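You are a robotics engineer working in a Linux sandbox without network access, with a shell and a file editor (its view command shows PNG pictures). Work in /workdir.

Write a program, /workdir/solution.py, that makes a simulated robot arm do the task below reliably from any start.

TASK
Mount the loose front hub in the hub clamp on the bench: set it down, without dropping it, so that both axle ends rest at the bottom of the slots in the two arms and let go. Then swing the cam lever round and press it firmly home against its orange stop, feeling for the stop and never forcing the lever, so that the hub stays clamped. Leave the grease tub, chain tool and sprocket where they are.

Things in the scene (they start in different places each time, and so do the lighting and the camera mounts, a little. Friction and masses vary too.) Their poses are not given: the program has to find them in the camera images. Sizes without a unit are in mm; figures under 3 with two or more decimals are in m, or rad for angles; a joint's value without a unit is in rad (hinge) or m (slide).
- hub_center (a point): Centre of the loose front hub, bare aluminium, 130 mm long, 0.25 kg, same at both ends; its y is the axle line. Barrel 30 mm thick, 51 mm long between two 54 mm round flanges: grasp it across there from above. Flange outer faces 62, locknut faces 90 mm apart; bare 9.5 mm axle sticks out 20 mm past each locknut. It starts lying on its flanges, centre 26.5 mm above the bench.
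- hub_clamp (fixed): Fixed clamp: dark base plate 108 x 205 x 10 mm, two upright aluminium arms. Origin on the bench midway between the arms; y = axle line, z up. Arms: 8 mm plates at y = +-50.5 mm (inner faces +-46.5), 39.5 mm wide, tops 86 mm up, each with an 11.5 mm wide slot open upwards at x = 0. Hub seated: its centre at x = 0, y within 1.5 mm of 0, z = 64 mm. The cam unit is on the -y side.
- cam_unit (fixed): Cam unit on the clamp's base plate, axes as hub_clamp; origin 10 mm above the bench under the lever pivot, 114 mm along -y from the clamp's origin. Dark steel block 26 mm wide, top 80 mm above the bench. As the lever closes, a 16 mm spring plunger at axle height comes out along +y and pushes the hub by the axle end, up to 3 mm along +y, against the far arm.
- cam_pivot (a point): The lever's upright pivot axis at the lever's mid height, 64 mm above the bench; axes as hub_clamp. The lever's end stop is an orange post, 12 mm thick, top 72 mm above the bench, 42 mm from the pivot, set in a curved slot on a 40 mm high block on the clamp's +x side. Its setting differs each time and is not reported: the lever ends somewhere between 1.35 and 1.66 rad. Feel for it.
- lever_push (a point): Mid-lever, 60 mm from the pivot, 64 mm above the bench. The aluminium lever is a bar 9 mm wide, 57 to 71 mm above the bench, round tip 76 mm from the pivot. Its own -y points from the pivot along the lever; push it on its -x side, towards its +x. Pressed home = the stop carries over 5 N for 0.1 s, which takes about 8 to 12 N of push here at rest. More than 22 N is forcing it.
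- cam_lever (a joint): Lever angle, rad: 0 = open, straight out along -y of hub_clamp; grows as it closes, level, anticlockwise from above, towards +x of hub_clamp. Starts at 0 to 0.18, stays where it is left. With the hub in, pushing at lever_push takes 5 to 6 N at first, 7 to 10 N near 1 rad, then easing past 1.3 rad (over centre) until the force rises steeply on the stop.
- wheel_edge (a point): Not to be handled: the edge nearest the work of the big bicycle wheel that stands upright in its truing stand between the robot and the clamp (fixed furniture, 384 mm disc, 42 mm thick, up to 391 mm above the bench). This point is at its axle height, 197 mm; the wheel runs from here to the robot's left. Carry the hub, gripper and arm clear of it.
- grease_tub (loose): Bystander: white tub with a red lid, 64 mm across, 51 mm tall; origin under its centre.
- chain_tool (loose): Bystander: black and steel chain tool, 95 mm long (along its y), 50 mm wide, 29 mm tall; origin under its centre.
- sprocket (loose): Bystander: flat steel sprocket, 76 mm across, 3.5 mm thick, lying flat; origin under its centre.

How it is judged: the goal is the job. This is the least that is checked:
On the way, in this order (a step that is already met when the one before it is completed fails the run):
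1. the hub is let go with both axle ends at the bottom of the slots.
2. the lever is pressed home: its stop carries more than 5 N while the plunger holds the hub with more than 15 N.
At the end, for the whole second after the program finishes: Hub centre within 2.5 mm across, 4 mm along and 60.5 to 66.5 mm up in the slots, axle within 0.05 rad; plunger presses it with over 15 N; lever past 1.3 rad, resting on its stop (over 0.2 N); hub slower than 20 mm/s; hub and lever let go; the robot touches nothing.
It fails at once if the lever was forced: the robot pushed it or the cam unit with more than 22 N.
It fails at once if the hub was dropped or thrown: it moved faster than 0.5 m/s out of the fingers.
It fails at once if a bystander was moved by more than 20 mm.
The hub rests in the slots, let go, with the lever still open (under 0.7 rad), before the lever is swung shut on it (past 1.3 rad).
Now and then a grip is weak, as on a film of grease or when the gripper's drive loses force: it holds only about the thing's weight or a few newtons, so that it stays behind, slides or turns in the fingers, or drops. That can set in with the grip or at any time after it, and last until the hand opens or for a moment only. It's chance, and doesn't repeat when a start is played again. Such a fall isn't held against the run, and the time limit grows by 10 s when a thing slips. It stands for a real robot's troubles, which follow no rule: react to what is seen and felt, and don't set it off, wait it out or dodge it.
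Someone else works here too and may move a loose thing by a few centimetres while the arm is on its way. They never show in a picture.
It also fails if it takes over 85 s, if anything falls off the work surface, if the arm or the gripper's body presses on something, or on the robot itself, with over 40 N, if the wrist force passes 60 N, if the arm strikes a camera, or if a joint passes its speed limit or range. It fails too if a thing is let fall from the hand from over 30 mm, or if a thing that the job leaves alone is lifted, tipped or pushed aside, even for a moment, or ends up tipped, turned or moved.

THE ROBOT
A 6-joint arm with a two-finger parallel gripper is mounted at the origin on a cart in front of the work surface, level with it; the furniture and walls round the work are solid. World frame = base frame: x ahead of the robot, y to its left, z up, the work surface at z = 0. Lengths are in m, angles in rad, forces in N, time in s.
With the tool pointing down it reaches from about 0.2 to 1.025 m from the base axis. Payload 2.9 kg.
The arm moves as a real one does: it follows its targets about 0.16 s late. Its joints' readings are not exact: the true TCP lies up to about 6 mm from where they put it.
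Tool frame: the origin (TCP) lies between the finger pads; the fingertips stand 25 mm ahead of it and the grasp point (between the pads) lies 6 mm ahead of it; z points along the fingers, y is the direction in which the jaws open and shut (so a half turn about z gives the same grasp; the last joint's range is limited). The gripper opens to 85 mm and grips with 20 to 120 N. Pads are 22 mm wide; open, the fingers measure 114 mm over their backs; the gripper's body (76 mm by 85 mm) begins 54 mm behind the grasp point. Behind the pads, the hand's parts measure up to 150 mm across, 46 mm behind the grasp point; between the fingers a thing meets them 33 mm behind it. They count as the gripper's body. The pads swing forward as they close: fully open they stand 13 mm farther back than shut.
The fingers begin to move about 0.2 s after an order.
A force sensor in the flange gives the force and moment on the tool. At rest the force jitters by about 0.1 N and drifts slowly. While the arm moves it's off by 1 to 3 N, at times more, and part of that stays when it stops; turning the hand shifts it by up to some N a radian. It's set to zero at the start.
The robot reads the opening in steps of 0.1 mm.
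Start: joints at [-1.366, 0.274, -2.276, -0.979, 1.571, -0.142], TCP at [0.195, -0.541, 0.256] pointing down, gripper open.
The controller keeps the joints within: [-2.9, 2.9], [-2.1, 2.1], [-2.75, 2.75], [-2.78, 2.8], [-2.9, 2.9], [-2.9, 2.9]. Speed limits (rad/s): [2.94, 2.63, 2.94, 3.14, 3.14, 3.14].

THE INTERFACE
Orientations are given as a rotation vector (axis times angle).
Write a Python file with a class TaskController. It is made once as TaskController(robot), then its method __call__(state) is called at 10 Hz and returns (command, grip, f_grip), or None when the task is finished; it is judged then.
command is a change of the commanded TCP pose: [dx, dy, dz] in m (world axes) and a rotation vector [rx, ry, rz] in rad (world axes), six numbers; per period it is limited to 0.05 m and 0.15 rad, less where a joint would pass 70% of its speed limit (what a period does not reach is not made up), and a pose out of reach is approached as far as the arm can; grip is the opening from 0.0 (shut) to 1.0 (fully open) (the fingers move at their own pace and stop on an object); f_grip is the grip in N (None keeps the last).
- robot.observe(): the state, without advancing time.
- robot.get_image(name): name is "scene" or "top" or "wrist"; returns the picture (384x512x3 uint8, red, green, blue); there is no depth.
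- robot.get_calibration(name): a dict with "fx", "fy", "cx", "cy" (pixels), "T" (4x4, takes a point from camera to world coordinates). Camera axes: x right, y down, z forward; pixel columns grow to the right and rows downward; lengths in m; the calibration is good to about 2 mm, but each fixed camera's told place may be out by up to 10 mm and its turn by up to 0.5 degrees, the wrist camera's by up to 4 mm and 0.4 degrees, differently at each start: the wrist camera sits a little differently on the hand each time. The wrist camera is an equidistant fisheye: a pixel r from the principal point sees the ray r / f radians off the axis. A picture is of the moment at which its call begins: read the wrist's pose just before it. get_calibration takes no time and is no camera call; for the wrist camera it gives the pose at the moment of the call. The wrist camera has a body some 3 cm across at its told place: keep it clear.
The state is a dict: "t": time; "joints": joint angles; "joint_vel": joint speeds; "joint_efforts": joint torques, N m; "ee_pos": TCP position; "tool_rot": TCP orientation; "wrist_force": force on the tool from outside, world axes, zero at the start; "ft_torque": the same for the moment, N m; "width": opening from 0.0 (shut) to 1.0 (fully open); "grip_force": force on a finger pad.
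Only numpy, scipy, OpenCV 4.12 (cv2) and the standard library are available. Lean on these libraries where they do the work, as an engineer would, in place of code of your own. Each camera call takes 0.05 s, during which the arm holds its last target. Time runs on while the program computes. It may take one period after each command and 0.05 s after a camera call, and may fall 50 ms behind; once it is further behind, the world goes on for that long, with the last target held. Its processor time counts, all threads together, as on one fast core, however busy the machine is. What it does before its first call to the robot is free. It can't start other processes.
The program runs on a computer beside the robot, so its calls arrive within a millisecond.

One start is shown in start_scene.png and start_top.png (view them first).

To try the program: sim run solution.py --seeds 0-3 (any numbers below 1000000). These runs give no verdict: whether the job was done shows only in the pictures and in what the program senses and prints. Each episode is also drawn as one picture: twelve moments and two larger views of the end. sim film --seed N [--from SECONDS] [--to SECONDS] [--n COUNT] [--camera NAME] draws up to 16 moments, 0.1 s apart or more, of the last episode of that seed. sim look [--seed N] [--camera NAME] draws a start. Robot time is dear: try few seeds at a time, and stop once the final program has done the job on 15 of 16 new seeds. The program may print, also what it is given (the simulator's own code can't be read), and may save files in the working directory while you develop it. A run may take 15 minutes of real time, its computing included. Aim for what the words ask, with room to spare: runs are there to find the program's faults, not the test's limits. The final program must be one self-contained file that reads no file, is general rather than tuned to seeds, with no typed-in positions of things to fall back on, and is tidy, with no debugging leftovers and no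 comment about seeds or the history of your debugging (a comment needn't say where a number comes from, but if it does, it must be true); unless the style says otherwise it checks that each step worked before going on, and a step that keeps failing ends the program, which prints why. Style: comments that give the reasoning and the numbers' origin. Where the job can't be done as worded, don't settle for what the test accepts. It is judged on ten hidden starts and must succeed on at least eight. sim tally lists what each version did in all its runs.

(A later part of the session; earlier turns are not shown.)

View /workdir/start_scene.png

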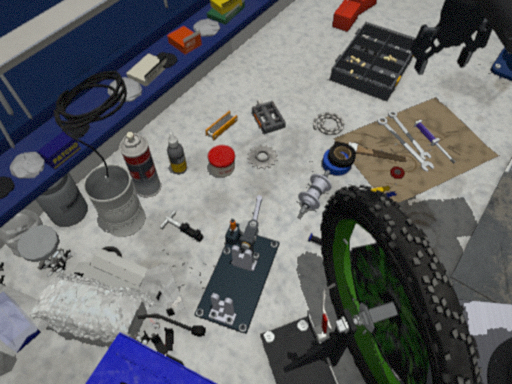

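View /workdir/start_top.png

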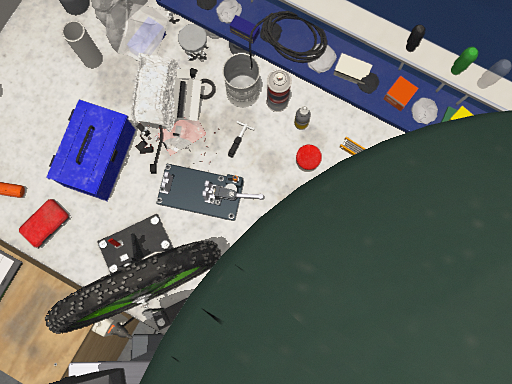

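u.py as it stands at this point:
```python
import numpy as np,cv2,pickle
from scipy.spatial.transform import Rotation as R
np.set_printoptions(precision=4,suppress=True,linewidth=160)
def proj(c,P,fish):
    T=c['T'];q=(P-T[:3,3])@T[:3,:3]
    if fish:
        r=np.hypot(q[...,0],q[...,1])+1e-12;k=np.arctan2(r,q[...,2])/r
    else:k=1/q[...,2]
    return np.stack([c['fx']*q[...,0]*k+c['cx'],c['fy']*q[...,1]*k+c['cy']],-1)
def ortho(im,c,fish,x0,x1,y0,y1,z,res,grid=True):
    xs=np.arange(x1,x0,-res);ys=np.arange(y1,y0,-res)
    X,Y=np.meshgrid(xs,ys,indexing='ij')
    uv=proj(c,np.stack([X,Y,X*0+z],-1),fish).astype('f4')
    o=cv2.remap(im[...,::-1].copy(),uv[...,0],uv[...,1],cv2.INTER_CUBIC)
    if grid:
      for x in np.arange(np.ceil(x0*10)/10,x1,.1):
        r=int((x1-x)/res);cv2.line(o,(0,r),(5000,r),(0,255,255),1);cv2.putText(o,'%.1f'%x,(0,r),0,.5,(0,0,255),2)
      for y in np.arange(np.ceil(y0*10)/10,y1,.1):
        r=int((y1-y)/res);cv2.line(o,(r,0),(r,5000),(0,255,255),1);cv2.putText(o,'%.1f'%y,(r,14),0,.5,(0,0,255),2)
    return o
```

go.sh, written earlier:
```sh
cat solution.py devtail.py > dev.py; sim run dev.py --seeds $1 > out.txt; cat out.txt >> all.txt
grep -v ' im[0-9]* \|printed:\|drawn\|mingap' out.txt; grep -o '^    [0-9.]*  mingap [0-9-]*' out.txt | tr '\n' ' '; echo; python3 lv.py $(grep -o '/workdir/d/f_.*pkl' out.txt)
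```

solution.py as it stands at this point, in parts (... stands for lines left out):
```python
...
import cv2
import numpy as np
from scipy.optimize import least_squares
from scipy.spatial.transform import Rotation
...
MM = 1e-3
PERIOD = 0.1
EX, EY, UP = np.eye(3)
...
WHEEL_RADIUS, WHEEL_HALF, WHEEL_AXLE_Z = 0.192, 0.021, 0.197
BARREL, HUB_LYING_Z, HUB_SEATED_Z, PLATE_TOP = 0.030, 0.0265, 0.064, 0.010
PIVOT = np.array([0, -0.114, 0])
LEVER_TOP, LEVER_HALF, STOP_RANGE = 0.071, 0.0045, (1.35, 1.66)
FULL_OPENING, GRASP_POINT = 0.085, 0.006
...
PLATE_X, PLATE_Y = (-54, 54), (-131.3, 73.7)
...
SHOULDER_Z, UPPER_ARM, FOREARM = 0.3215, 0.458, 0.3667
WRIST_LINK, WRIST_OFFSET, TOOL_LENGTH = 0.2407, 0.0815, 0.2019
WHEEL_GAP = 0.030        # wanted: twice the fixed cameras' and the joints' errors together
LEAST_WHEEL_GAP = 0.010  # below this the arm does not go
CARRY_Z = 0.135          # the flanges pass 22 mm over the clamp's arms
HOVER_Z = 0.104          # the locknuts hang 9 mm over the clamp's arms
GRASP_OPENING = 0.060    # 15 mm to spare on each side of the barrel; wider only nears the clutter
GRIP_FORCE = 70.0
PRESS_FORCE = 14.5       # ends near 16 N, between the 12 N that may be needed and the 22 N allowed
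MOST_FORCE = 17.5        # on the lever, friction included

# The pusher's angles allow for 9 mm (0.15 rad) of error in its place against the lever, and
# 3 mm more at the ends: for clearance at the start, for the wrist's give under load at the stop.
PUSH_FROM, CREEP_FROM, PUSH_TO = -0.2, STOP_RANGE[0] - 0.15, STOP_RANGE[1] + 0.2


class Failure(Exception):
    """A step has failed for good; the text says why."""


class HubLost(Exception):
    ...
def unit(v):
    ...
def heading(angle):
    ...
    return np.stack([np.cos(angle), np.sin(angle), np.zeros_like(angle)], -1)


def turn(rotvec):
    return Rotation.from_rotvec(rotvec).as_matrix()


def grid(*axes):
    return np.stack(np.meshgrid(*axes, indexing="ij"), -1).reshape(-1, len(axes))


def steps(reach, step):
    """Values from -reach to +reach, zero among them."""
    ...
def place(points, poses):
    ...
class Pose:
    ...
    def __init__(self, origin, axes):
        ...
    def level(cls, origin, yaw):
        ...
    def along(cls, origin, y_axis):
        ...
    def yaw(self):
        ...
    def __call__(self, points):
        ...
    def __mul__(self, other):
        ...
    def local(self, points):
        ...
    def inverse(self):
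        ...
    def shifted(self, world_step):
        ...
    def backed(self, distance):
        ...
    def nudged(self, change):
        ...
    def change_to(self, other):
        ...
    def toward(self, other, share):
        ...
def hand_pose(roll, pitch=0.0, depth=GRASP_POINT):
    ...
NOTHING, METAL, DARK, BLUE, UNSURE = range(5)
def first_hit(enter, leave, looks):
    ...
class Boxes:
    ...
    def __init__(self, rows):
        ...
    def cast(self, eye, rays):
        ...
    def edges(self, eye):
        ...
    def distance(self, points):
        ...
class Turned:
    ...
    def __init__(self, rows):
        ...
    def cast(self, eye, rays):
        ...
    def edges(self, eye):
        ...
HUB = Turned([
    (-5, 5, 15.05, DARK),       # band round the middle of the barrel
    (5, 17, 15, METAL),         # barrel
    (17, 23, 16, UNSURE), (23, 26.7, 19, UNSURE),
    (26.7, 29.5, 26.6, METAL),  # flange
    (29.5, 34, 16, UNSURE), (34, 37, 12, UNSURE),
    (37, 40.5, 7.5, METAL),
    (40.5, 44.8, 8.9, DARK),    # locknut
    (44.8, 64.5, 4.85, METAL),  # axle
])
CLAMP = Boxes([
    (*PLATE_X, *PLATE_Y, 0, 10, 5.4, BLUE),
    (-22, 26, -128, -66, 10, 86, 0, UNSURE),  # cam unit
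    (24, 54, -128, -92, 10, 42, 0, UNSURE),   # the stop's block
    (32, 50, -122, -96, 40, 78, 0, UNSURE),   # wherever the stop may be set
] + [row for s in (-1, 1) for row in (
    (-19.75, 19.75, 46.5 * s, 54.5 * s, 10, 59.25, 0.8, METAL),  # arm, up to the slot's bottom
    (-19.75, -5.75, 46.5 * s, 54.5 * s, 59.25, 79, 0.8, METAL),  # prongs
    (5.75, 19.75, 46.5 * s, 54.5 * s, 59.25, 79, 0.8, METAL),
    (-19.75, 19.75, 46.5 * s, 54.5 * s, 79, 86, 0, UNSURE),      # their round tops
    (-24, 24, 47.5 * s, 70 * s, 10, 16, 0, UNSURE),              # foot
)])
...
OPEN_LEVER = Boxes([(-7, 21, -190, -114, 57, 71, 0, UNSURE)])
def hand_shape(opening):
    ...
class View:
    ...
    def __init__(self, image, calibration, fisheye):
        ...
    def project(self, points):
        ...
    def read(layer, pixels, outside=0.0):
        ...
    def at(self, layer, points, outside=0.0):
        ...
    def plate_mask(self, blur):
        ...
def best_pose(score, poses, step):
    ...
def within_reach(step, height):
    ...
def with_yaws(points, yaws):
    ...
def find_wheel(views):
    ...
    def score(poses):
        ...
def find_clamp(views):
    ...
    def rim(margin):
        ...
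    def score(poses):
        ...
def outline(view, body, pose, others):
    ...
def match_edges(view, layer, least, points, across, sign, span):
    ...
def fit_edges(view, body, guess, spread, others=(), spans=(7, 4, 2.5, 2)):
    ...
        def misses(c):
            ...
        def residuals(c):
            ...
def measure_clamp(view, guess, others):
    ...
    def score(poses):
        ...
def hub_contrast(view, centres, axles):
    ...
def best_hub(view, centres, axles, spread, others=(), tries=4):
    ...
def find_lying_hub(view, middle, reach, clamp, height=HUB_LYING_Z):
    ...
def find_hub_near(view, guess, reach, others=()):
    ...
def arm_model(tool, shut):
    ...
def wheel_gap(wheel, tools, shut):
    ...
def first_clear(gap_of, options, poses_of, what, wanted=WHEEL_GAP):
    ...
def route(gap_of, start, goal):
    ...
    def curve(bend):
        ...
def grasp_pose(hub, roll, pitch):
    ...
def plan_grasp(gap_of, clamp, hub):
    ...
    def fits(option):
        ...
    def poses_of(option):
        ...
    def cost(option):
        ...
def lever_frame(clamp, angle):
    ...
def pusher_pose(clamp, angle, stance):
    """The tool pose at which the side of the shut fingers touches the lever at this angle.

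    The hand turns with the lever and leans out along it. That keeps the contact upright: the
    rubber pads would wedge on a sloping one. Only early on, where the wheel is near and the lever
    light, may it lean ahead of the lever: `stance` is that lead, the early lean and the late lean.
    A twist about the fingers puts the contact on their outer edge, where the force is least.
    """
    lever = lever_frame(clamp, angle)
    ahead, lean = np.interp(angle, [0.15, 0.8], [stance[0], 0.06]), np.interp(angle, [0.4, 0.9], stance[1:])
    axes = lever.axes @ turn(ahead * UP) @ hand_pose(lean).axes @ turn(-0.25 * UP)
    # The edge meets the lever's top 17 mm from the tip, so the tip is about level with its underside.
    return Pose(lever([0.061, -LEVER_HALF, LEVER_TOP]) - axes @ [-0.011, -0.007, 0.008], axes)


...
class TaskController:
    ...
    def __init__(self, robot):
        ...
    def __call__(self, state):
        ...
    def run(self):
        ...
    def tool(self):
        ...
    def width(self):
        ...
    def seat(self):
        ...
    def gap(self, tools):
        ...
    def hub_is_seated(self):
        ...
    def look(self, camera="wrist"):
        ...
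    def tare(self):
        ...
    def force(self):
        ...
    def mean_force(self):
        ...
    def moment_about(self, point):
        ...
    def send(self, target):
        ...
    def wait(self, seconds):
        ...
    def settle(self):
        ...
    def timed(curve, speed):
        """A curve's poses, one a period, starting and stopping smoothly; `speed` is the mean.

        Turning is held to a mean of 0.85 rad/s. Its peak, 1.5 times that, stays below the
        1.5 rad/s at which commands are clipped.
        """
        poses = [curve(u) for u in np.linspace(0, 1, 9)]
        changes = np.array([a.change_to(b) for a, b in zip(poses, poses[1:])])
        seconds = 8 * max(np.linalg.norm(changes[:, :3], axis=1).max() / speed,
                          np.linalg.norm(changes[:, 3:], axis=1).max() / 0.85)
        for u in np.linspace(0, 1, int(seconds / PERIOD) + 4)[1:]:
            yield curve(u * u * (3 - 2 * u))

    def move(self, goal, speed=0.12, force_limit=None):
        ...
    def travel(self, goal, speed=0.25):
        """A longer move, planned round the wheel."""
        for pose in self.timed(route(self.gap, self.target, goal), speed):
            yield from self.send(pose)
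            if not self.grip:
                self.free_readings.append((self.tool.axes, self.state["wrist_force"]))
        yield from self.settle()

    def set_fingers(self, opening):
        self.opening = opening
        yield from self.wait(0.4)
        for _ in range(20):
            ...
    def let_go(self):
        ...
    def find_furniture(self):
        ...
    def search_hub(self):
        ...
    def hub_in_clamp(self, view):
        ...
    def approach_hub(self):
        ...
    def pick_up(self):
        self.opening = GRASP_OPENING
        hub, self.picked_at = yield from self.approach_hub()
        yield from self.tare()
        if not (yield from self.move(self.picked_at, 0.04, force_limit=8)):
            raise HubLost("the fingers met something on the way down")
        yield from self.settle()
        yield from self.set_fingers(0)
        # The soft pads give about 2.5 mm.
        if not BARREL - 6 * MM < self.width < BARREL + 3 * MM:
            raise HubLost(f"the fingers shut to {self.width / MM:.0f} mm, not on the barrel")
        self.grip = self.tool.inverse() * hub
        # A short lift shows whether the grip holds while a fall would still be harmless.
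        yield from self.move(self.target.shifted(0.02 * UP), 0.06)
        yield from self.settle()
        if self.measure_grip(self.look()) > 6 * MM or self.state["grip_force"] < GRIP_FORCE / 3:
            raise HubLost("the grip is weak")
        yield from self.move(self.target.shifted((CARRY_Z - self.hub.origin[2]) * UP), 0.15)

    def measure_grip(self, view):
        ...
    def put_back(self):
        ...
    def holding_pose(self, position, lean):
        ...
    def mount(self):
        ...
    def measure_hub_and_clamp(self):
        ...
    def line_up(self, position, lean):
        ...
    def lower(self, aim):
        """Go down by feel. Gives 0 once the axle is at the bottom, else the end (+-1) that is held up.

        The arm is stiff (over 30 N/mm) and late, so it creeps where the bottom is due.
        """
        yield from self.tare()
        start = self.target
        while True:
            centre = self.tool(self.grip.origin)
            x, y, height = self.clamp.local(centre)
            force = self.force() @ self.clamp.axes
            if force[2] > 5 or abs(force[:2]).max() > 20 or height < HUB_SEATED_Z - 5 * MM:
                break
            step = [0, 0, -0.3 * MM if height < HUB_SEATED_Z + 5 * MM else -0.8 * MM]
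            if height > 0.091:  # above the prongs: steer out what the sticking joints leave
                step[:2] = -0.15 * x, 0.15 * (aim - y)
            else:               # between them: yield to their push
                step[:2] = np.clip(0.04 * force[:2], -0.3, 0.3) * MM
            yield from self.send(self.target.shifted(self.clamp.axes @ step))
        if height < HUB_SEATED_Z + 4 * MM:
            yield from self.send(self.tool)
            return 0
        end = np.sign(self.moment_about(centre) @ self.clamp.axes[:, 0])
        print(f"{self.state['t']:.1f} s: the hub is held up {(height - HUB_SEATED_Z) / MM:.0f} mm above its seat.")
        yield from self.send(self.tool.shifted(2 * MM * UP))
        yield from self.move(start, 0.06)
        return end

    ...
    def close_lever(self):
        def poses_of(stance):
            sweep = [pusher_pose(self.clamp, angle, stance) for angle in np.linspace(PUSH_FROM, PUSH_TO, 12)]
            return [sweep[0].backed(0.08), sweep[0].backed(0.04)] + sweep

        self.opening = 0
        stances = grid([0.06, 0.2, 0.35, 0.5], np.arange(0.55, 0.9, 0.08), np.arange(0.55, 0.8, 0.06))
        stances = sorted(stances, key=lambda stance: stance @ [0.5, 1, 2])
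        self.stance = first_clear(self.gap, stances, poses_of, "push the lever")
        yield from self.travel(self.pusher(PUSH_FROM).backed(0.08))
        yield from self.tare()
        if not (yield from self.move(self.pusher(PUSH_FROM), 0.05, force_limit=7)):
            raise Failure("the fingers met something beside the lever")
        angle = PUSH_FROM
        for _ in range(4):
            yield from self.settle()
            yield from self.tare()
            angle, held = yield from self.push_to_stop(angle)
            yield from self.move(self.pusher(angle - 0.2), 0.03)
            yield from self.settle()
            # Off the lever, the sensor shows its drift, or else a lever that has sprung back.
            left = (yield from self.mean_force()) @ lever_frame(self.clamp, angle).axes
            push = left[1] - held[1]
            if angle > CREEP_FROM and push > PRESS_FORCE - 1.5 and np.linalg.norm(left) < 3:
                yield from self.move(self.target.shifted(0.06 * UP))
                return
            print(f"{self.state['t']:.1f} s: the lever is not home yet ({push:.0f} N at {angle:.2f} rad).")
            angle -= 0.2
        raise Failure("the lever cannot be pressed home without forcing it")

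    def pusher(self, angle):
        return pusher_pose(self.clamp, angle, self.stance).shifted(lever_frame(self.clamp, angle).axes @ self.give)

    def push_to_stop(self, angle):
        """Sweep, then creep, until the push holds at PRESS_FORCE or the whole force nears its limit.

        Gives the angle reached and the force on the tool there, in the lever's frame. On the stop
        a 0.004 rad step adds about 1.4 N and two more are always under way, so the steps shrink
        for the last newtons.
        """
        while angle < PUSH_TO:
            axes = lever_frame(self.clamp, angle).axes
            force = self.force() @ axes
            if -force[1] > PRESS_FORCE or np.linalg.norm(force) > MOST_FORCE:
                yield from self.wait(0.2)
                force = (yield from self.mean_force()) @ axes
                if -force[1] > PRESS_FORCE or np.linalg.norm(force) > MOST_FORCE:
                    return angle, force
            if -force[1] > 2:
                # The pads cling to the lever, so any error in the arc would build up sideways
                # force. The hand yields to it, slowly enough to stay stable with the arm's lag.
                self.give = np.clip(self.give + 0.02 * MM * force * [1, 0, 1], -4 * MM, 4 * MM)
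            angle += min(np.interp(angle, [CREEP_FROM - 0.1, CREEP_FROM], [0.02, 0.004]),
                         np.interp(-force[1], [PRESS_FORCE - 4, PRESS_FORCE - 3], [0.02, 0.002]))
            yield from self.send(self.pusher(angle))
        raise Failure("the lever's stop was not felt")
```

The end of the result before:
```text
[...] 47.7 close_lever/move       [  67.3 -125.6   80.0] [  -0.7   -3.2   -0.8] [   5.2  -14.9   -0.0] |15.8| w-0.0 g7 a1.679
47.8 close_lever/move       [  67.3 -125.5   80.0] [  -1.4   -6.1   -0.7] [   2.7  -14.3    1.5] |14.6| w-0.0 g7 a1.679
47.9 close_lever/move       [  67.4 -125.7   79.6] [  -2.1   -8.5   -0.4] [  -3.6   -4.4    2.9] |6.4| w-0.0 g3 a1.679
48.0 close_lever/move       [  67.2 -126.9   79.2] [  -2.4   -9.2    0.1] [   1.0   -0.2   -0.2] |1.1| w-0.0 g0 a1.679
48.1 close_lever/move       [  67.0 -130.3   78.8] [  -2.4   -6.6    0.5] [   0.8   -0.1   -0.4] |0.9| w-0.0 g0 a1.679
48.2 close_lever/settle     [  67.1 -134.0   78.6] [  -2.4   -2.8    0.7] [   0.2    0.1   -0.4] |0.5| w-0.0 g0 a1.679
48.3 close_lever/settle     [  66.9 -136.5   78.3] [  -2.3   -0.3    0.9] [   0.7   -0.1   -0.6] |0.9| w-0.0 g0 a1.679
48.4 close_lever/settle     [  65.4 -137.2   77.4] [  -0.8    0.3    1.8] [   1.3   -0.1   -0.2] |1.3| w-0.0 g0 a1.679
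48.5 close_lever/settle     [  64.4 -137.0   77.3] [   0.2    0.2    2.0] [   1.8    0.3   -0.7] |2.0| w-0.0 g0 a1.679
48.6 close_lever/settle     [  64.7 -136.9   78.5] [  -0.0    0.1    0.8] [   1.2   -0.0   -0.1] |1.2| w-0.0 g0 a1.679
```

```bash
cd /workdir; python3 - <<'E'
from u import *
np.set_printoptions(formatter={'float':lambda x:'%7.1f'%x})
for f in ('298065','296512'):
  D,L,F=pickle.load(open('d/f_%s.pkl'%f,'rb'));LL=[l for l in L if 'push_to_stop' in l['ph'] or l['ph'].startswith('close_lever') and l['t']>45]
  q0=[l for l in LL if l['angle']>1.2][0]['joints']
  for l in LL[::5]:print('%.1f %.2f'%(l['t'],l['angle']),(l['joints']-q0)*1e3,(l['cmd']-l['ee_pos'])@l['cl'][1]*1e3,l['joint_efforts'])
E
```

```text
27.6 -0.18 [ -279.2   -19.6  -527.4  -735.5   558.2  1022.3] [    0.9    -0.1    -0.7] [   16.1    -6.2    -7.9   -12.2     2.8     1.9]
28.1 -0.08 [ -270.8   -29.6  -485.7  -642.9   540.2   955.3] [    3.6    -1.9     2.1] [   16.3  -107.8    26.1     1.5    -2.0    -2.0]
28.6 0.02 [ -257.6   -49.1  -424.5  -520.1   506.9   860.3] [    3.0    -0.6    -0.3] [   16.4  -106.7    31.2     1.4    -1.9    -1.9]
29.1 0.12 [ -242.3   -55.7  -364.6  -411.9   472.3   772.2] [    3.3    -0.3    -0.2] [   16.8  -108.1    35.1     0.4    -1.5    -2.0]
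29.6 0.22 [ -225.2   -56.5  -306.0  -316.8   436.1   689.1] [    3.1     0.2    -0.7] [   16.9  -101.6    37.3    -0.1    -1.3    -2.0]
30.1 0.32 [ -206.7   -56.5  -250.1  -233.6   397.8   610.3] [    2.2     1.1    -3.4] [   17.1   -49.4    39.6    -0.4    -1.0    -2.0]
30.6 0.42 [ -187.0   -54.2  -197.0  -160.7   358.0   535.2] [    1.0     2.1    -6.7] [   17.6   -12.2    40.3    -0.2    -1.0    -2.0]
31.1 0.52 [ -164.8   -46.3  -155.8  -114.9   313.2   467.7] [    0.6     2.5    -6.6] [   17.7   -12.6    39.7    -0.1    -1.2    -2.0]
31.6 0.62 [ -141.5   -39.2  -123.8   -85.6   266.6   403.6] [    0.4     2.8    -6.8] [   17.9   -13.3    39.9    -0.1    -1.2    -1.9]
32.1 0.72 [ -118.3   -32.5   -97.3   -64.9   220.2   340.1] [    0.4     3.2    -6.8] [   19.1   -14.0    40.2    -0.2    -1.0    -2.0]
32.6 0.82 [  -95.1   -26.3   -76.2   -52.4   174.8   276.5] [    0.3     3.7    -6.9] [   20.3   -14.8    40.4    -0.3    -0.7    -2.0]
33.1 0.92 [  -72.1   -21.0   -60.6   -47.7   130.7   212.4] [    0.1     4.1    -7.0] [   21.3   -15.3    40.4    -0.2    -0.4    -2.0]
33.6 1.02 [  -49.8   -14.4   -39.6   -31.1    89.4   146.2] [   -0.1     4.5    -7.1] [   22.3   -15.6    40.4     0.1    -0.2    -2.0]
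34.1 1.12 [  -27.4    -7.4   -18.8   -12.9    49.0    79.8] [   -0.5     4.9    -7.3] [   22.8   -16.3    39.9     0.4    -0.2    -1.9]
34.6 1.18 [   -7.8    -2.0    -4.6    -2.6    14.0    22.9] [   -1.9     3.8    -7.4] [   22.4   -17.2    39.1     0.5     0.1    -1.9]
35.1 1.21 [    1.3     0.3     0.7     0.3    -1.9    -3.6] [   -2.6     3.1    -7.5] [   21.7   -16.8    38.7     0.8    -0.4    -1.9]
35.6 1.23 [    6.0     1.5     2.9     0.9   -10.1   -17.5] [   -2.8     3.0    -7.5] [   22.5   -16.6    39.0     1.7    -0.2    -2.0]
36.1 1.25 [   10.5     2.4     5.1     1.9   -18.7   -30.6] [   -2.7     3.2    -7.6] [   22.9   -16.8    38.8     1.5    -0.1    -1.9]
36.6 1.27 [   15.1     3.4     6.8     2.5   -26.1   -43.8] [   -2.8     3.0    -7.6] [   22.1   -16.3    37.9     1.2    -0.7    -2.0]
37.1 1.29 [   19.7     4.2     8.5     2.5   -34.2   -57.0] [   -3.0     3.0    -7.7] [   21.4   -16.5    38.3     1.7    -0.6    -2.0]
37.6 1.31 [   24.2     5.1     9.9     2.5   -42.8   -70.2] [   -3.0     3.2    -7.7] [   22.8   -16.7    38.5     2.0    -0.2    -2.0]
38.1 1.33 [   28.8     5.8    11.3     2.5   -50.2   -83.3] [   -3.1     3.0    -7.7] [   22.2   -16.4    37.7     1.7    -0.5    -1.9]
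38.6 1.35 [   33.4     6.7    12.6     2.5   -58.5   -96.5] [   -3.0     3.0    -7.8] [   22.0   -16.2    37.3     1.1    -0.3    -2.0]
39.1 1.37 [   37.9     7.4    13.8     2.4   -66.8  -109.7] [   -2.9     3.1    -7.8] [   22.7   -16.2    36.9     0.2    -0.2    -1.9]
39.6 1.39 [   42.6     8.2    14.9     2.4   -74.0  -123.0] [   -2.9     2.8    -7.8] [   21.9   -16.0    36.6    -0.9    -0.7    -1.9]
40.1 1.41 [   47.2     8.9    16.0     2.4   -81.7  -136.2] [   -2.7     2.6    -7.7] [   21.0   -15.8    36.2    -2.2    -1.1    -1.9]
40.6 1.43 [   51.7     9.7    17.1     2.4   -90.0  -149.4] [   -2.5     2.7    -7.7] [   21.0   -15.7    35.8    -4.0    -0.8    -2.0]
41.1 1.45 [   56.4    10.4    18.1     2.4   -98.1  -162.6] [   -2.3     2.6    -7.7] [   21.6   -15.3    35.1    -6.0    -0.6    -1.9]
41.6 1.47 [   61.0    11.2    19.1     2.4  -105.9  -175.9] [   -2.0     2.5    -7.6] [   21.4   -15.2    35.0    -8.0    -0.8    -2.0]
42.1 1.49 [   65.7    11.9    20.0     2.4  -113.1  -189.2] [   -1.7     2.2    -7.4] [   20.7   -15.0    34.6   -10.4    -1.3    -2.0]
42.6 1.51 [   70.5    12.6    20.4     0.8  -121.4  -202.5] [   -1.5     2.2    -7.4] [   20.7   -15.6    35.8   -10.3    -0.8    -2.0]
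43.1 1.53 [   75.1    13.2    20.3    -1.1  -129.2  -215.8] [   -1.6     2.2    -7.3] [   20.8   -16.2    35.4   -10.7    -0.9    -1.9]
43.6 1.55 [   79.7    13.6    20.3    -3.2  -137.1  -229.3] [   -1.9     2.2    -7.4] [   20.5   -18.1    31.3   -12.0    -0.9    -1.9]
44.1 1.57 [   84.2    13.9    20.2    -6.7  -144.7  -242.9] [   -3.2     2.3    -8.0] [   20.1   -19.5    21.7   -13.2    -1.0    -1.9]
44.6 1.59 [   88.6    13.9    20.2   -11.6  -152.6  -256.6] [   -5.1     2.6    -8.9] [   20.0   -22.2     8.5   -13.4    -1.1    -1.8]
45.1 1.61 [   92.9    13.9    18.0   -17.8  -160.6  -270.3] [   -6.0     2.8    -9.0] [   20.1   -28.0     3.4   -12.1    -1.2    -1.9]
45.6 1.63 [   97.2    13.9    15.4   -22.8  -168.5  -283.9] [   -6.1     2.9    -8.7] [   20.3   -33.8     2.3   -11.6    -1.2    -1.9]
46.1 1.65 [  101.7    13.9    13.0   -27.4  -175.8  -297.7] [   -6.1     2.7    -8.4] [   19.2   -33.4    -0.7   -11.7    -1.4    -1.9]
46.6 1.67 [  106.1    13.9     9.5   -33.7  -184.2  -311.1] [   -5.7     2.8    -7.9] [   20.7   -28.1    -1.1    -9.7    -0.9    -2.0]
47.1 1.69 [  109.9    13.9     7.9   -37.4  -193.5  -324.7] [   -5.5     3.5    -7.7] [   23.6   -31.4    -0.8    -9.8    -0.0    -1.9]
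47.6 1.70 [  112.8    13.9     6.4   -40.7  -200.4  -334.9] [   -5.5     3.6    -7.8] [   25.8   -31.6    -0.4    -9.9     0.6    -2.0]
48.1 1.70 [  113.3    13.9     6.1   -41.4  -201.8  -337.0] [   -5.7     2.9    -7.8] [   26.1   -31.5    -0.3    -9.9     0.7    -1.9]
48.6 1.70 [   99.3    13.8     8.3   -26.6  -167.4  -277.6] [   -5.1    -6.5    -5.8] [  -14.5   -38.4    33.4     2.8     3.1     1.9]
49.1 1.70 [   71.3    19.1    14.1    -6.3  -120.4  -202.8] [   -0.4     0.1    -1.0] [  -15.2   -20.6    37.1     1.3     2.2     1.9]
49.6 1.70 [   70.6    19.8    14.3    -1.7  -119.2  -201.0] [    1.0     0.0    18.8] [  -15.9   -91.6    40.8     2.3     2.2     1.9]
50.1 1.70 [   70.5   -59.6    35.6    92.6  -119.1  -200.8] [   -0.9     0.5    12.7] [  -15.3  -101.4    38.3     1.6     2.2     1.9]
27.2 -0.18 [ -312.4    27.7  -569.6  -764.2   726.3   936.2] [    0.9    -0.2    -0.6] [   16.1    -7.2   -10.5   -12.1     3.1     1.8]
27.7 -0.08 [ -304.6     4.9  -522.2  -622.5   709.0   861.8] [    7.3    -4.3     4.7] [   16.3  -104.1    26.5     2.0    -1.8    -2.0]
28.2 0.02 [ -291.5   -25.1  -441.1  -437.6   669.6   754.9] [    7.6    -4.0     5.0] [   16.4  -106.5    29.8     2.0    -1.8    -1.9]
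28.7 0.12 [ -275.9   -38.2  -358.2  -278.1   624.6   656.8] [    7.7    -3.4     5.3] [   16.6  -119.3    36.0     2.1    -1.9    -2.0]
29.2 0.22 [ -257.8   -48.3  -270.4  -137.7   572.6   564.8] [    3.7    -0.2    -0.3] [   15.7   -99.3    37.5     0.7    -1.3    -2.0]
29.7 0.32 [ -238.3   -46.1  -190.5   -21.5   523.7   485.0] [    1.6     1.2    -4.1] [   17.0    -0.9    38.6     1.0    -1.0    -2.1]
30.2 0.42 [ -217.5   -28.1  -113.9    80.9   473.4   412.3] [    2.3     1.3    -1.3] [   18.6    -9.7    37.3     1.9    -1.3    -2.0]
30.7 0.52 [ -189.7   -23.0   -78.6   105.2   403.3   371.5] [    4.5     1.2    -0.2] [   22.0   -14.9    34.2   -11.6    -0.8    -2.0]
31.2 0.62 [ -159.2   -22.9   -66.4    81.7   329.1   338.7] [    4.9     1.4    -0.1] [   21.1   -17.1    36.2   -11.1    -0.8    -2.1]
31.7 0.72 [ -129.1   -22.9   -62.8    46.0   258.9   301.3] [    4.9     1.8    -0.0] [   21.0   -18.8    36.6   -11.8    -0.6    -2.0]
32.2 0.82 [  -98.9   -22.9   -63.0    -0.6   193.9   258.7] [    1.9     2.5    -1.4] [   17.4   -21.1    11.9   -14.6    -1.0    -1.9]
32.7 0.92 [  -70.3   -22.9   -74.9   -62.1   133.3   211.3] [   -0.1     3.2    -1.5] [   19.1   -30.2     3.6   -13.8    -1.1    -1.9]
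33.2 1.00 [  -49.5   -19.8   -66.5   -66.2    89.4   152.6] [    1.6     3.2    -1.1] [   22.9   -16.0    35.6     1.3    -0.3    -2.1]
33.7 1.07 [  -32.8   -12.6   -40.9   -39.2    58.3    98.6] [    1.1     3.0    -1.0] [   25.1   -12.7    38.9     1.6    -0.2    -2.1]
34.2 1.16 [  -15.3    -5.7   -17.6   -16.1    27.1    45.3] [    1.2     3.3    -1.1] [   21.4   -16.4    37.1     1.1    -0.4    -2.0]
34.7 1.20 [   -1.6    -0.6    -1.8    -1.6     2.6     4.7] [    0.2     2.2    -1.1] [   22.2   -16.8    37.4     1.1    -0.1    -2.0]
35.2 1.22 [    4.3     1.7     4.8     4.3    -7.8   -13.0] [   -0.0     1.9    -1.0] [   22.1   -16.5    38.0     1.0    -0.4    -2.0]
35.7 1.24 [    8.9     3.2     9.4     8.3   -15.3   -26.3] [   -0.1     1.7    -1.0] [   21.4   -16.5    37.9     1.1    -0.6    -2.0]
36.2 1.26 [   13.5     4.7    13.7    12.0   -23.9   -39.5] [   -0.1     1.8    -1.0] [   21.9   -16.9    38.1     1.0    -0.4    -1.9]
36.7 1.28 [   18.0     6.1    17.8    15.3   -31.5   -52.8] [   -0.1     1.7    -1.0] [   20.5   -16.8    38.2     1.2    -0.8    -2.0]
37.2 1.30 [   22.6     7.5    21.7    18.4   -39.5   -65.9] [   -0.1     1.7    -1.0] [   21.2   -17.3    38.1     1.0    -0.6    -2.0]
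37.7 1.32 [   27.2     8.9    25.3    21.1   -47.9   -79.1] [   -0.1     1.8    -1.1] [   21.7   -17.2    38.2     1.1    -0.5    -2.0]
38.2 1.34 [   31.8    10.3    28.8    23.5   -55.3   -92.4] [   -0.2     1.7    -1.0] [   20.2   -16.9    38.1     1.2    -1.0    -1.9]
38.7 1.36 [   36.5    11.4    32.1    25.8   -63.6  -105.4] [   -0.2     1.7    -1.0] [   21.0   -17.4    38.2     1.1    -0.7    -2.0]
39.2 1.38 [   41.0    12.6    34.9    27.7   -71.9  -118.6] [   -0.3     1.8    -1.1] [   21.6   -17.5    38.1     1.2    -0.6    -2.0]
39.7 1.40 [   45.7    13.7    37.7    29.3   -79.1  -131.8] [   -0.3     1.6    -1.1] [   20.4   -17.4    38.0     1.2    -1.3    -1.9]
40.2 1.42 [   50.3    14.8    40.3    30.7   -87.5  -144.8] [   -0.4     1.6    -1.1] [   20.7   -17.6    38.0     1.2    -0.8    -2.0]
40.7 1.44 [   54.9    15.9    42.6    31.9   -95.8  -158.0] [   -0.3     1.7    -1.1] [   21.3   -17.6    38.1     1.1    -0.8    -1.9]
41.2 1.46 [   59.6    16.8    44.7    32.6  -103.2  -171.1] [   -0.5     1.5    -1.1] [   20.3   -17.7    37.8     1.4    -1.0    -2.0]
41.7 1.48 [   64.2    17.8    46.4    32.6  -111.7  -184.2] [   -0.5     1.6    -1.1] [   20.8   -18.1    38.4     2.2    -0.8    -1.9]
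42.2 1.50 [   68.9    18.6    48.2    33.2  -119.2  -197.3] [   -0.6     1.5    -1.1] [   20.1   -17.6    37.5     1.7    -1.0    -1.9]
42.7 1.52 [   73.6    19.4    49.5    33.2  -127.2  -210.5] [   -0.5     1.5    -1.1] [   19.4   -17.9    38.0     1.8    -1.4    -1.8]
43.2 1.54 [   78.2    20.2    51.0    33.2  -135.5  -223.6] [   -0.5     1.5    -1.2] [   20.4   -18.0    37.7     1.5    -1.0    -2.0]
43.7 1.56 [   82.9    21.0    52.2    33.2  -143.0  -236.8] [   -0.5     1.4    -1.2] [   19.8   -17.5    37.1     0.7    -1.2    -1.9]
44.2 1.58 [   87.5    21.8    53.4    33.1  -150.9  -249.9] [   -0.4     1.4    -1.1] [   19.8   -17.1    36.5    -0.3    -1.3    -1.9]
44.7 1.60 [   92.3    22.5    54.5    33.1  -158.5  -263.1] [   -0.2     1.2    -1.0] [   19.1   -16.3    36.0    -1.6    -1.5    -1.9]
45.2 1.62 [   96.9    23.2    55.6    33.1  -166.5  -276.2] [   -0.0     1.2    -0.9] [   19.4   -16.9    35.9    -3.1    -1.5    -1.9]
45.7 1.64 [  101.6    23.8    56.6    33.1  -174.6  -289.3] [    0.2     1.2    -0.8] [   20.0   -16.7    35.4    -4.6    -1.2    -1.9]
46.2 1.66 [  106.3    24.5    57.5    33.1  -182.3  -302.5] [    0.5     1.2    -0.8] [   19.5   -16.7    35.2    -6.5    -1.3    -1.9]
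46.7 1.68 [  110.2    25.1    58.3    33.1  -192.4  -315.6] [    0.7     2.0    -0.8] [   23.8   -16.7    34.3    -8.9    -0.2    -2.0]
47.2 1.68 [  112.3    25.4    58.5    32.6  -198.1  -323.3] [    0.6     2.0    -0.8] [   25.5   -17.6    33.4   -10.0     0.5    -2.0]
47.7 1.68 [  112.3    25.4    58.5    32.6  -198.2  -323.5] [   -0.7    -3.2    -0.8] [    2.5   -21.9    33.5    -7.7     3.1     1.1]
48.2 1.68 [   77.0    25.4    58.5    37.0  -128.3  -213.7] [   -2.4    -2.8     0.7] [  -11.0   -91.4     4.1     1.3     2.2     1.8]
48.7 1.68 [   67.9    20.9    53.0    37.8  -114.8  -192.2] [   -0.4     0.1    -0.2] [  -16.3  -116.5     1.7     1.2     2.3     1.9]
49.2 1.68 [   67.9    18.0    51.8    42.0  -114.6  -191.8] [    0.8    -0.0    17.7] [  -19.7  -144.9     8.5     2.0     2.3     1.9]
49.7 1.68 [   67.0   -58.3    71.3   134.1  -114.6  -191.8] [   -0.2     0.6    13.0] [  -12.8  -107.8    36.3     1.8     2.2     1.9]
```

```bash
cd /workdir; python3 - <<'E'
s=open('solution.py').read()
def rep(a,b):
    global s
    assert s.count(a)==1,a
    s=s.replace(a,b)
rep("    ahead, lean = np.interp(angle, [0.15, 0.8], [stance[0], 0.06]), np.interp(angle, [0.4, 0.9], stance[1:])\n",
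"    late = smooth((angle - 0.05) / 0.9)\n    ahead, lean = stance[0] + late * (0.06 - stance[0]), stance[1] + late * (stance[2] - stance[1])\n")
rep("def grid(*axes):",'''def smooth(u):
    """From 0 to 1 with no kink at either end."""
    u = np.clip(u, 0, 1)
    return u * u * (3 - 2 * u)


def grid(*axes):''')
rep("curve(u * u * (3 - 2 * u))","curve(smooth(u))")
rep("lever([0.061, -LEVER_HALF","lever([PUSH_RADIUS, -LEVER_HALF")
rep("MOST_FORCE = 17.5        # on the lever, friction included\n","MOST_FORCE = 18.0        # on the lever, friction included\nPUSH_RADIUS = 0.061      # lever_push, just inside the lever's round tip\n")
a=s.index("        angle = PUSH_FROM\n");b=s.index("    def pusher(self")
s=s[:a]+'''        angle = PUSH_FROM
        for _ in range(4):
            yield from self.settle()
            yield from self.tare()
            angle, held, wanted = yield from self.push_to_stop(angle)
            # The base joint alone takes the fingers 12 mm off the lever. Any other joint might be
            # lagging, and would jump and drag the pads over the lever while they still press.
            yield from self.move(Pose.level(np.zeros(3), -0.012 / np.hypot(*self.target.origin[:2])) * self.target, 0.025)
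            yield from self.settle()
            # Off the lever, the sensor shows its drift, or else a lever that has sprung back.
            left = (yield from self.mean_force()) @ lever_frame(self.clamp, angle).axes
            push = left[1] - held[1]
            if angle > CREEP_FROM and push > wanted - 1.5 and np.linalg.norm(left) < 3:
                yield from self.move(self.target.shifted(0.06 * UP))
                return
            print(f"{self.state['t']:.1f} s: the lever is not home yet ({push:.0f} N at {angle:.2f} rad).")
            angle -= 0.2
            yield from self.move(self.pusher(angle), 0.03)
            yield from self.settle()
            self.give += self.pusher_lag(angle) * [1, 0, 1]
            yield from self.move(self.pusher(angle), 0.03)
        raise Failure("the lever cannot be pressed home without forcing it")

'''+s[b:]
a=s.index("    def push_to_stop(")
s=s[:a]+'''    def pusher_lag(self, angle):
        """From the tool to where it should be, in the lever's frame."""
        wanted = pusher_pose(self.clamp, angle, self.stance)
        return (wanted.origin - self.tool.origin) @ lever_frame(self.clamp, angle).axes

    def push_to_stop(self, angle):
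        """Sweep, then creep, until the push holds at the wanted force or the whole force nears its limit.

        Gives the angle reached, the force on the tool there in the lever's frame, and the push wanted.
        """
        history = []
        while True:
            axes, lag = lever_frame(self.clamp, angle).axes, self.pusher_lag(angle)
            force = self.force() @ axes
            reached = angle - lag[1] / PUSH_RADIUS
            if reached > PUSH_TO:
                raise Failure("the lever's stop was not felt")
            # The stop is a steep rise, well above what it took to move the lever just before.
            history.append((angle, -force[1]))
            sliding = np.median([push for at, push in history if 0.05 < angle - at < 0.12] or [0])
            wanted = np.clip(sliding + 5, PRESS_FORCE, PRESS_FORCE + 2)
            if -force[1] > wanted or np.linalg.norm(force) > MOST_FORCE:
                yield from self.wait(0.2)
                force = (yield from self.mean_force()) @ axes
                if -force[1] > wanted or np.linalg.norm(force) > MOST_FORCE:
                    return angle, force, wanted
            # A joint that reverses slowly can fall 8 mm behind, so while the lever is light the
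            # hand is steered by its readings. The pads cling to the lever, and any error in the
            # arc builds up sideways force: the hand yields to that, gently because of the arm's lag.
            steering = np.interp(angle, [0.6, 0.9], [0.12, 0]) * (lag - np.clip(lag, -MM, MM))
            yielding = 0.02 * MM * force * (-force[1] > 2)
            self.give = np.clip(self.give + (steering + yielding) * [1, 0, 1], -0.012, 0.012)
            # On the stop a 0.004 rad step adds about 1.4 N and two more are always under way.
            angle += min(np.interp(max(angle, reached), [CREEP_FROM - 0.1, CREEP_FROM], [0.02, 0.004]),
                         np.interp(-force[1], [wanted - 4, wanted - 3], [0.02, 0.002]),
                         np.interp(np.linalg.norm(force), [MOST_FORCE - 6, MOST_FORCE - 3], [0.02, 0.002]))
            yield from self.send(self.pusher(angle))
'''
rep("""# The pusher's angles allow for 9 mm (0.15 rad) of error in its place against the lever, and
# 3 mm more at the ends: for clearance at the start, for the wrist's give under load at the stop.
PUSH_FROM, CREEP_FROM, PUSH_TO = -0.2, STOP_RANGE[0] - 0.15, STOP_RANGE[1] + 0.2""",
"""# The pusher's angles allow for 9 mm (0.15 rad) of error in its place against the lever, and for
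# 3 mm of clearance at the start.
PUSH_FROM, CREEP_FROM, PUSH_TO = -0.2, STOP_RANGE[0] - 0.15, STOP_RANGE[1] + 0.15""")
rep("            yield from self.send(self.tool)\n            return 0","            yield from self.send(self.target.shifted(MM * UP))  # takes back the steps under way\n            return 0")
rep("""        yield from self.settle()
        yield from self.set_fingers(0)""","""        yield from self.settle()
        lag = self.picked_at.origin - self.tool.origin
        if np.linalg.norm(lag) > 3 * MM:
            yield from self.move(self.target.shifted(0.7 * lag), 0.02, force_limit=8)
            yield from self.settle()
        yield from self.set_fingers(0)""")
open('solution.py','w').write(s)
E
cat >> lv.py <<'E'
for fn in sys.argv[1:]:
    D,L,F=pickle.load(open(fn,'rb'));LL=[l for l in L if l['ph'].startswith('close_lever') and l.get('angle',-1)>0 and l['ph']!='close_lever/tare']
    if not LL:continue
    P=[l for l in LL if 'push' in l['ph']];z=np.array([(l['ee_pos']-l['cl'][0])@l['cl'][1][:,2] for l in P])*1e3
    g=[l for l in L if l['ph']=='pick_up/set_fingers'][0];lo=[l for l in L if l['ph']=='mount/lower']
    print(fn[-10:],'lever maxF %.1f'%max(np.linalg.norm(l['F']) for l in LL),'z %.1f..%.1f end %.1f'%(z.min(),z.max(),z[-1]),'grasp lag',((g['cmd']-g['ee_pos'])*1e3).round(1),'lower lateral %.1f'%max(np.linalg.norm(l['F'][:2]) for l in lo))
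E
sh go.sh 3-10
```

View /workdir/b.png

```text
seed 3: ran (52.42 s, 0.72 s of it while the program computed)
  peaks (forces smoothed over 0.04 s; joint_speed as a share of its limit): {'wrist_N': 15.89, 'joint_speed': 0.54}; upsets: ['hub was moved 25 mm at 1.0 s']
    /workdir/d/f_298065.pkl
    Done at 51.0 s: hub mounted, lever pressed home.
seed 4: ran (52.35 s, 0.95 s of it while the program computed)
  peaks (forces smoothed over 0.04 s; joint_speed as a share of its limit): {'wrist_N': 15.61, 'joint_speed': 0.44}
    /workdir/d/f_296512.pkl
    Done at 50.9 s: hub mounted, lever pressed home.
seed 5: ran (47.6 s, 0.85 s of it while the program computed)
  peaks (forces smoothed over 0.04 s; joint_speed as a share of its limit): {'wrist_N': 15.42, 'joint_speed': 0.51}
    /workdir/d/f_272188.pkl
    Done at 46.2 s: hub mounted, lever pressed home.
seed 6: ran (59.98 s, 0.68 s of it while the program computed)
  peaks (forces smoothed over 0.04 s; joint_speed as a share of its limit): {'wrist_N': 18.9, 'joint_speed': 0.53}
    /workdir/d/f_278199.pkl
    47.6 s: the lever is not home yet (11 N at 1.65 rad).
    Done at 58.5 s: hub mounted, lever pressed home.
seed 7: ran (52.05 s, 0.95 s of it while the program computed)
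  peaks (forces smoothed over 0.04 s; joint_speed as a share of its limit): {'wrist_N': 15.26, 'joint_speed': 0.51}
    /workdir/d/f_293816.pkl
    Done at 50.6 s: hub mounted, lever pressed home.
seed 8: ran (47.69 s, 0.94 s of it while the program computed)
  peaks (forces smoothed over 0.04 s; joint_speed as a share of its limit): {'wrist_N': 14.65, 'joint_speed': 0.47}; upsets: ['hub was moved 16 mm at 3.3 s']
    /workdir/d/f_270971.pkl
    Done at 46.3 s: hub mounted, lever pressed home.
seed 9: ran (46.34 s, 0.99 s of it while the program computed)
  peaks (forces smoothed over 0.04 s; joint_speed as a share of its limit): {'wrist_N': 14.13, 'joint_speed': 0.46}; upsets: ['hub was moved 22 mm at 3.2 s']
    /workdir/d/f_272322.pkl
    Done at 44.9 s: hub mounted, lever pressed home.
seed 10: ran (48.03 s, 0.83 s of it while the program computed)
  peaks (forces smoothed over 0.04 s; joint_speed as a share of its limit): {'wrist_N': 15.56, 'joint_speed': 0.47}
    /workdir/d/f_285103.pkl
    Done at 46.6 s: hub mounted, lever pressed home.
8 run
    51.0  mingap 28     50.9  mingap 26     46.2  mingap 28     58.5  mingap 27     50.6  mingap 28     46.3  mingap 26     44.9  mingap 26     46.6  mingap 26 
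/workdir/d/f_298065.pkl held [ 0.3 15.7 -1.9 15.9] a 1.68 max before [4.1 9.9 7.1 9.9] left [array([0.5, 0.6, 0.6])] seatF 15.3
/workdir/d/f_296512.pkl held [ 2.5 16.   0.7 16.2] a 1.68 max before [ 6.1 10.4  5.8 10.7] left [array([ 1.2,  0.1, -0.4])] seatF 12.7
/workdir/d/f_272188.pkl held [-0.5 15.7  0.  15.7] a 1.48 max before [ 6.2 10.2  6.4 10.5] left [array([ 0.8, -0. ,  0.2])] seatF 12.1
/workdir/d/f_278199.pkl held [ 1.5 15.7 -1.6 15.8] a 1.64 max before [ 3.9 11.9  6.9 11.9] left [array([0.3, 0.3, 1.2])] seatF 9.9
/workdir/d/f_293816.pkl held [ 2.4 14.8  1.2 15. ] a 1.66 max before [ 3.7 11.   6.4 12.8] left [array([ 0.7,  0.3, -0.1])] seatF 13.4
/workdir/d/f_270971.pkl held [ 1.5 14.8  0.5 14.9] a 1.43 max before [ 5.6  9.1  4.4 10.4] left [array([1. , 0.2, 0.6])] seatF 11.8
/workdir/d/f_272322.pkl held [ 1.7 14.7  0.8 14.9] a 1.42 max before [ 6.5 11.   1.9 11.1] left [array([-0.3, -0.1, -0.1])] seatF 9.5
/workdir/d/f_285103.pkl held [ 0.1 15.3 -0.1 15.3] a 1.52 max before [ 0.  10.3  6.5 10.7] left [array([ 0.9,  0.6, -0.3])] seatF 11.1
298065.pkl lever maxF 16.1 z 80.8..85.3 end 83.9 grasp lag [-0.2  0.1 -0.5] lower lateral 2.0
296512.pkl lever maxF 16.4 z 76.6..84.6 end 79.5 grasp lag [-0.   0.3 -0.5] lower lateral 2.4
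272188.pkl lever maxF 15.8 z 76.6..85.0 end 79.6 grasp lag [-0.   0.3 -0.5] lower lateral 2.2
278199.pkl lever maxF 19.3 z 80.9..85.3 end 83.0 grasp lag [ 0.   0.4 -0.5] lower lateral 1.3
293816.pkl lever maxF 15.3 z 76.6..85.7 end 81.3 grasp lag [-0.   0.3 -0.5] lower lateral 2.6
270971.pkl lever maxF 15.3 z 78.0..84.1 end 78.0 grasp lag [-0.1  0.3 -0.5] lower lateral 0.8
272322.pkl lever maxF 15.2 z 78.8..80.6 end 78.9 grasp lag [ 0.   0.3 -0.5] lower lateral 1.4
285103.pkl lever maxF 15.4 z 76.9..85.5 end 82.1 grasp lag [-0.2  0.2 -0.5] lower lateral 2.4
```

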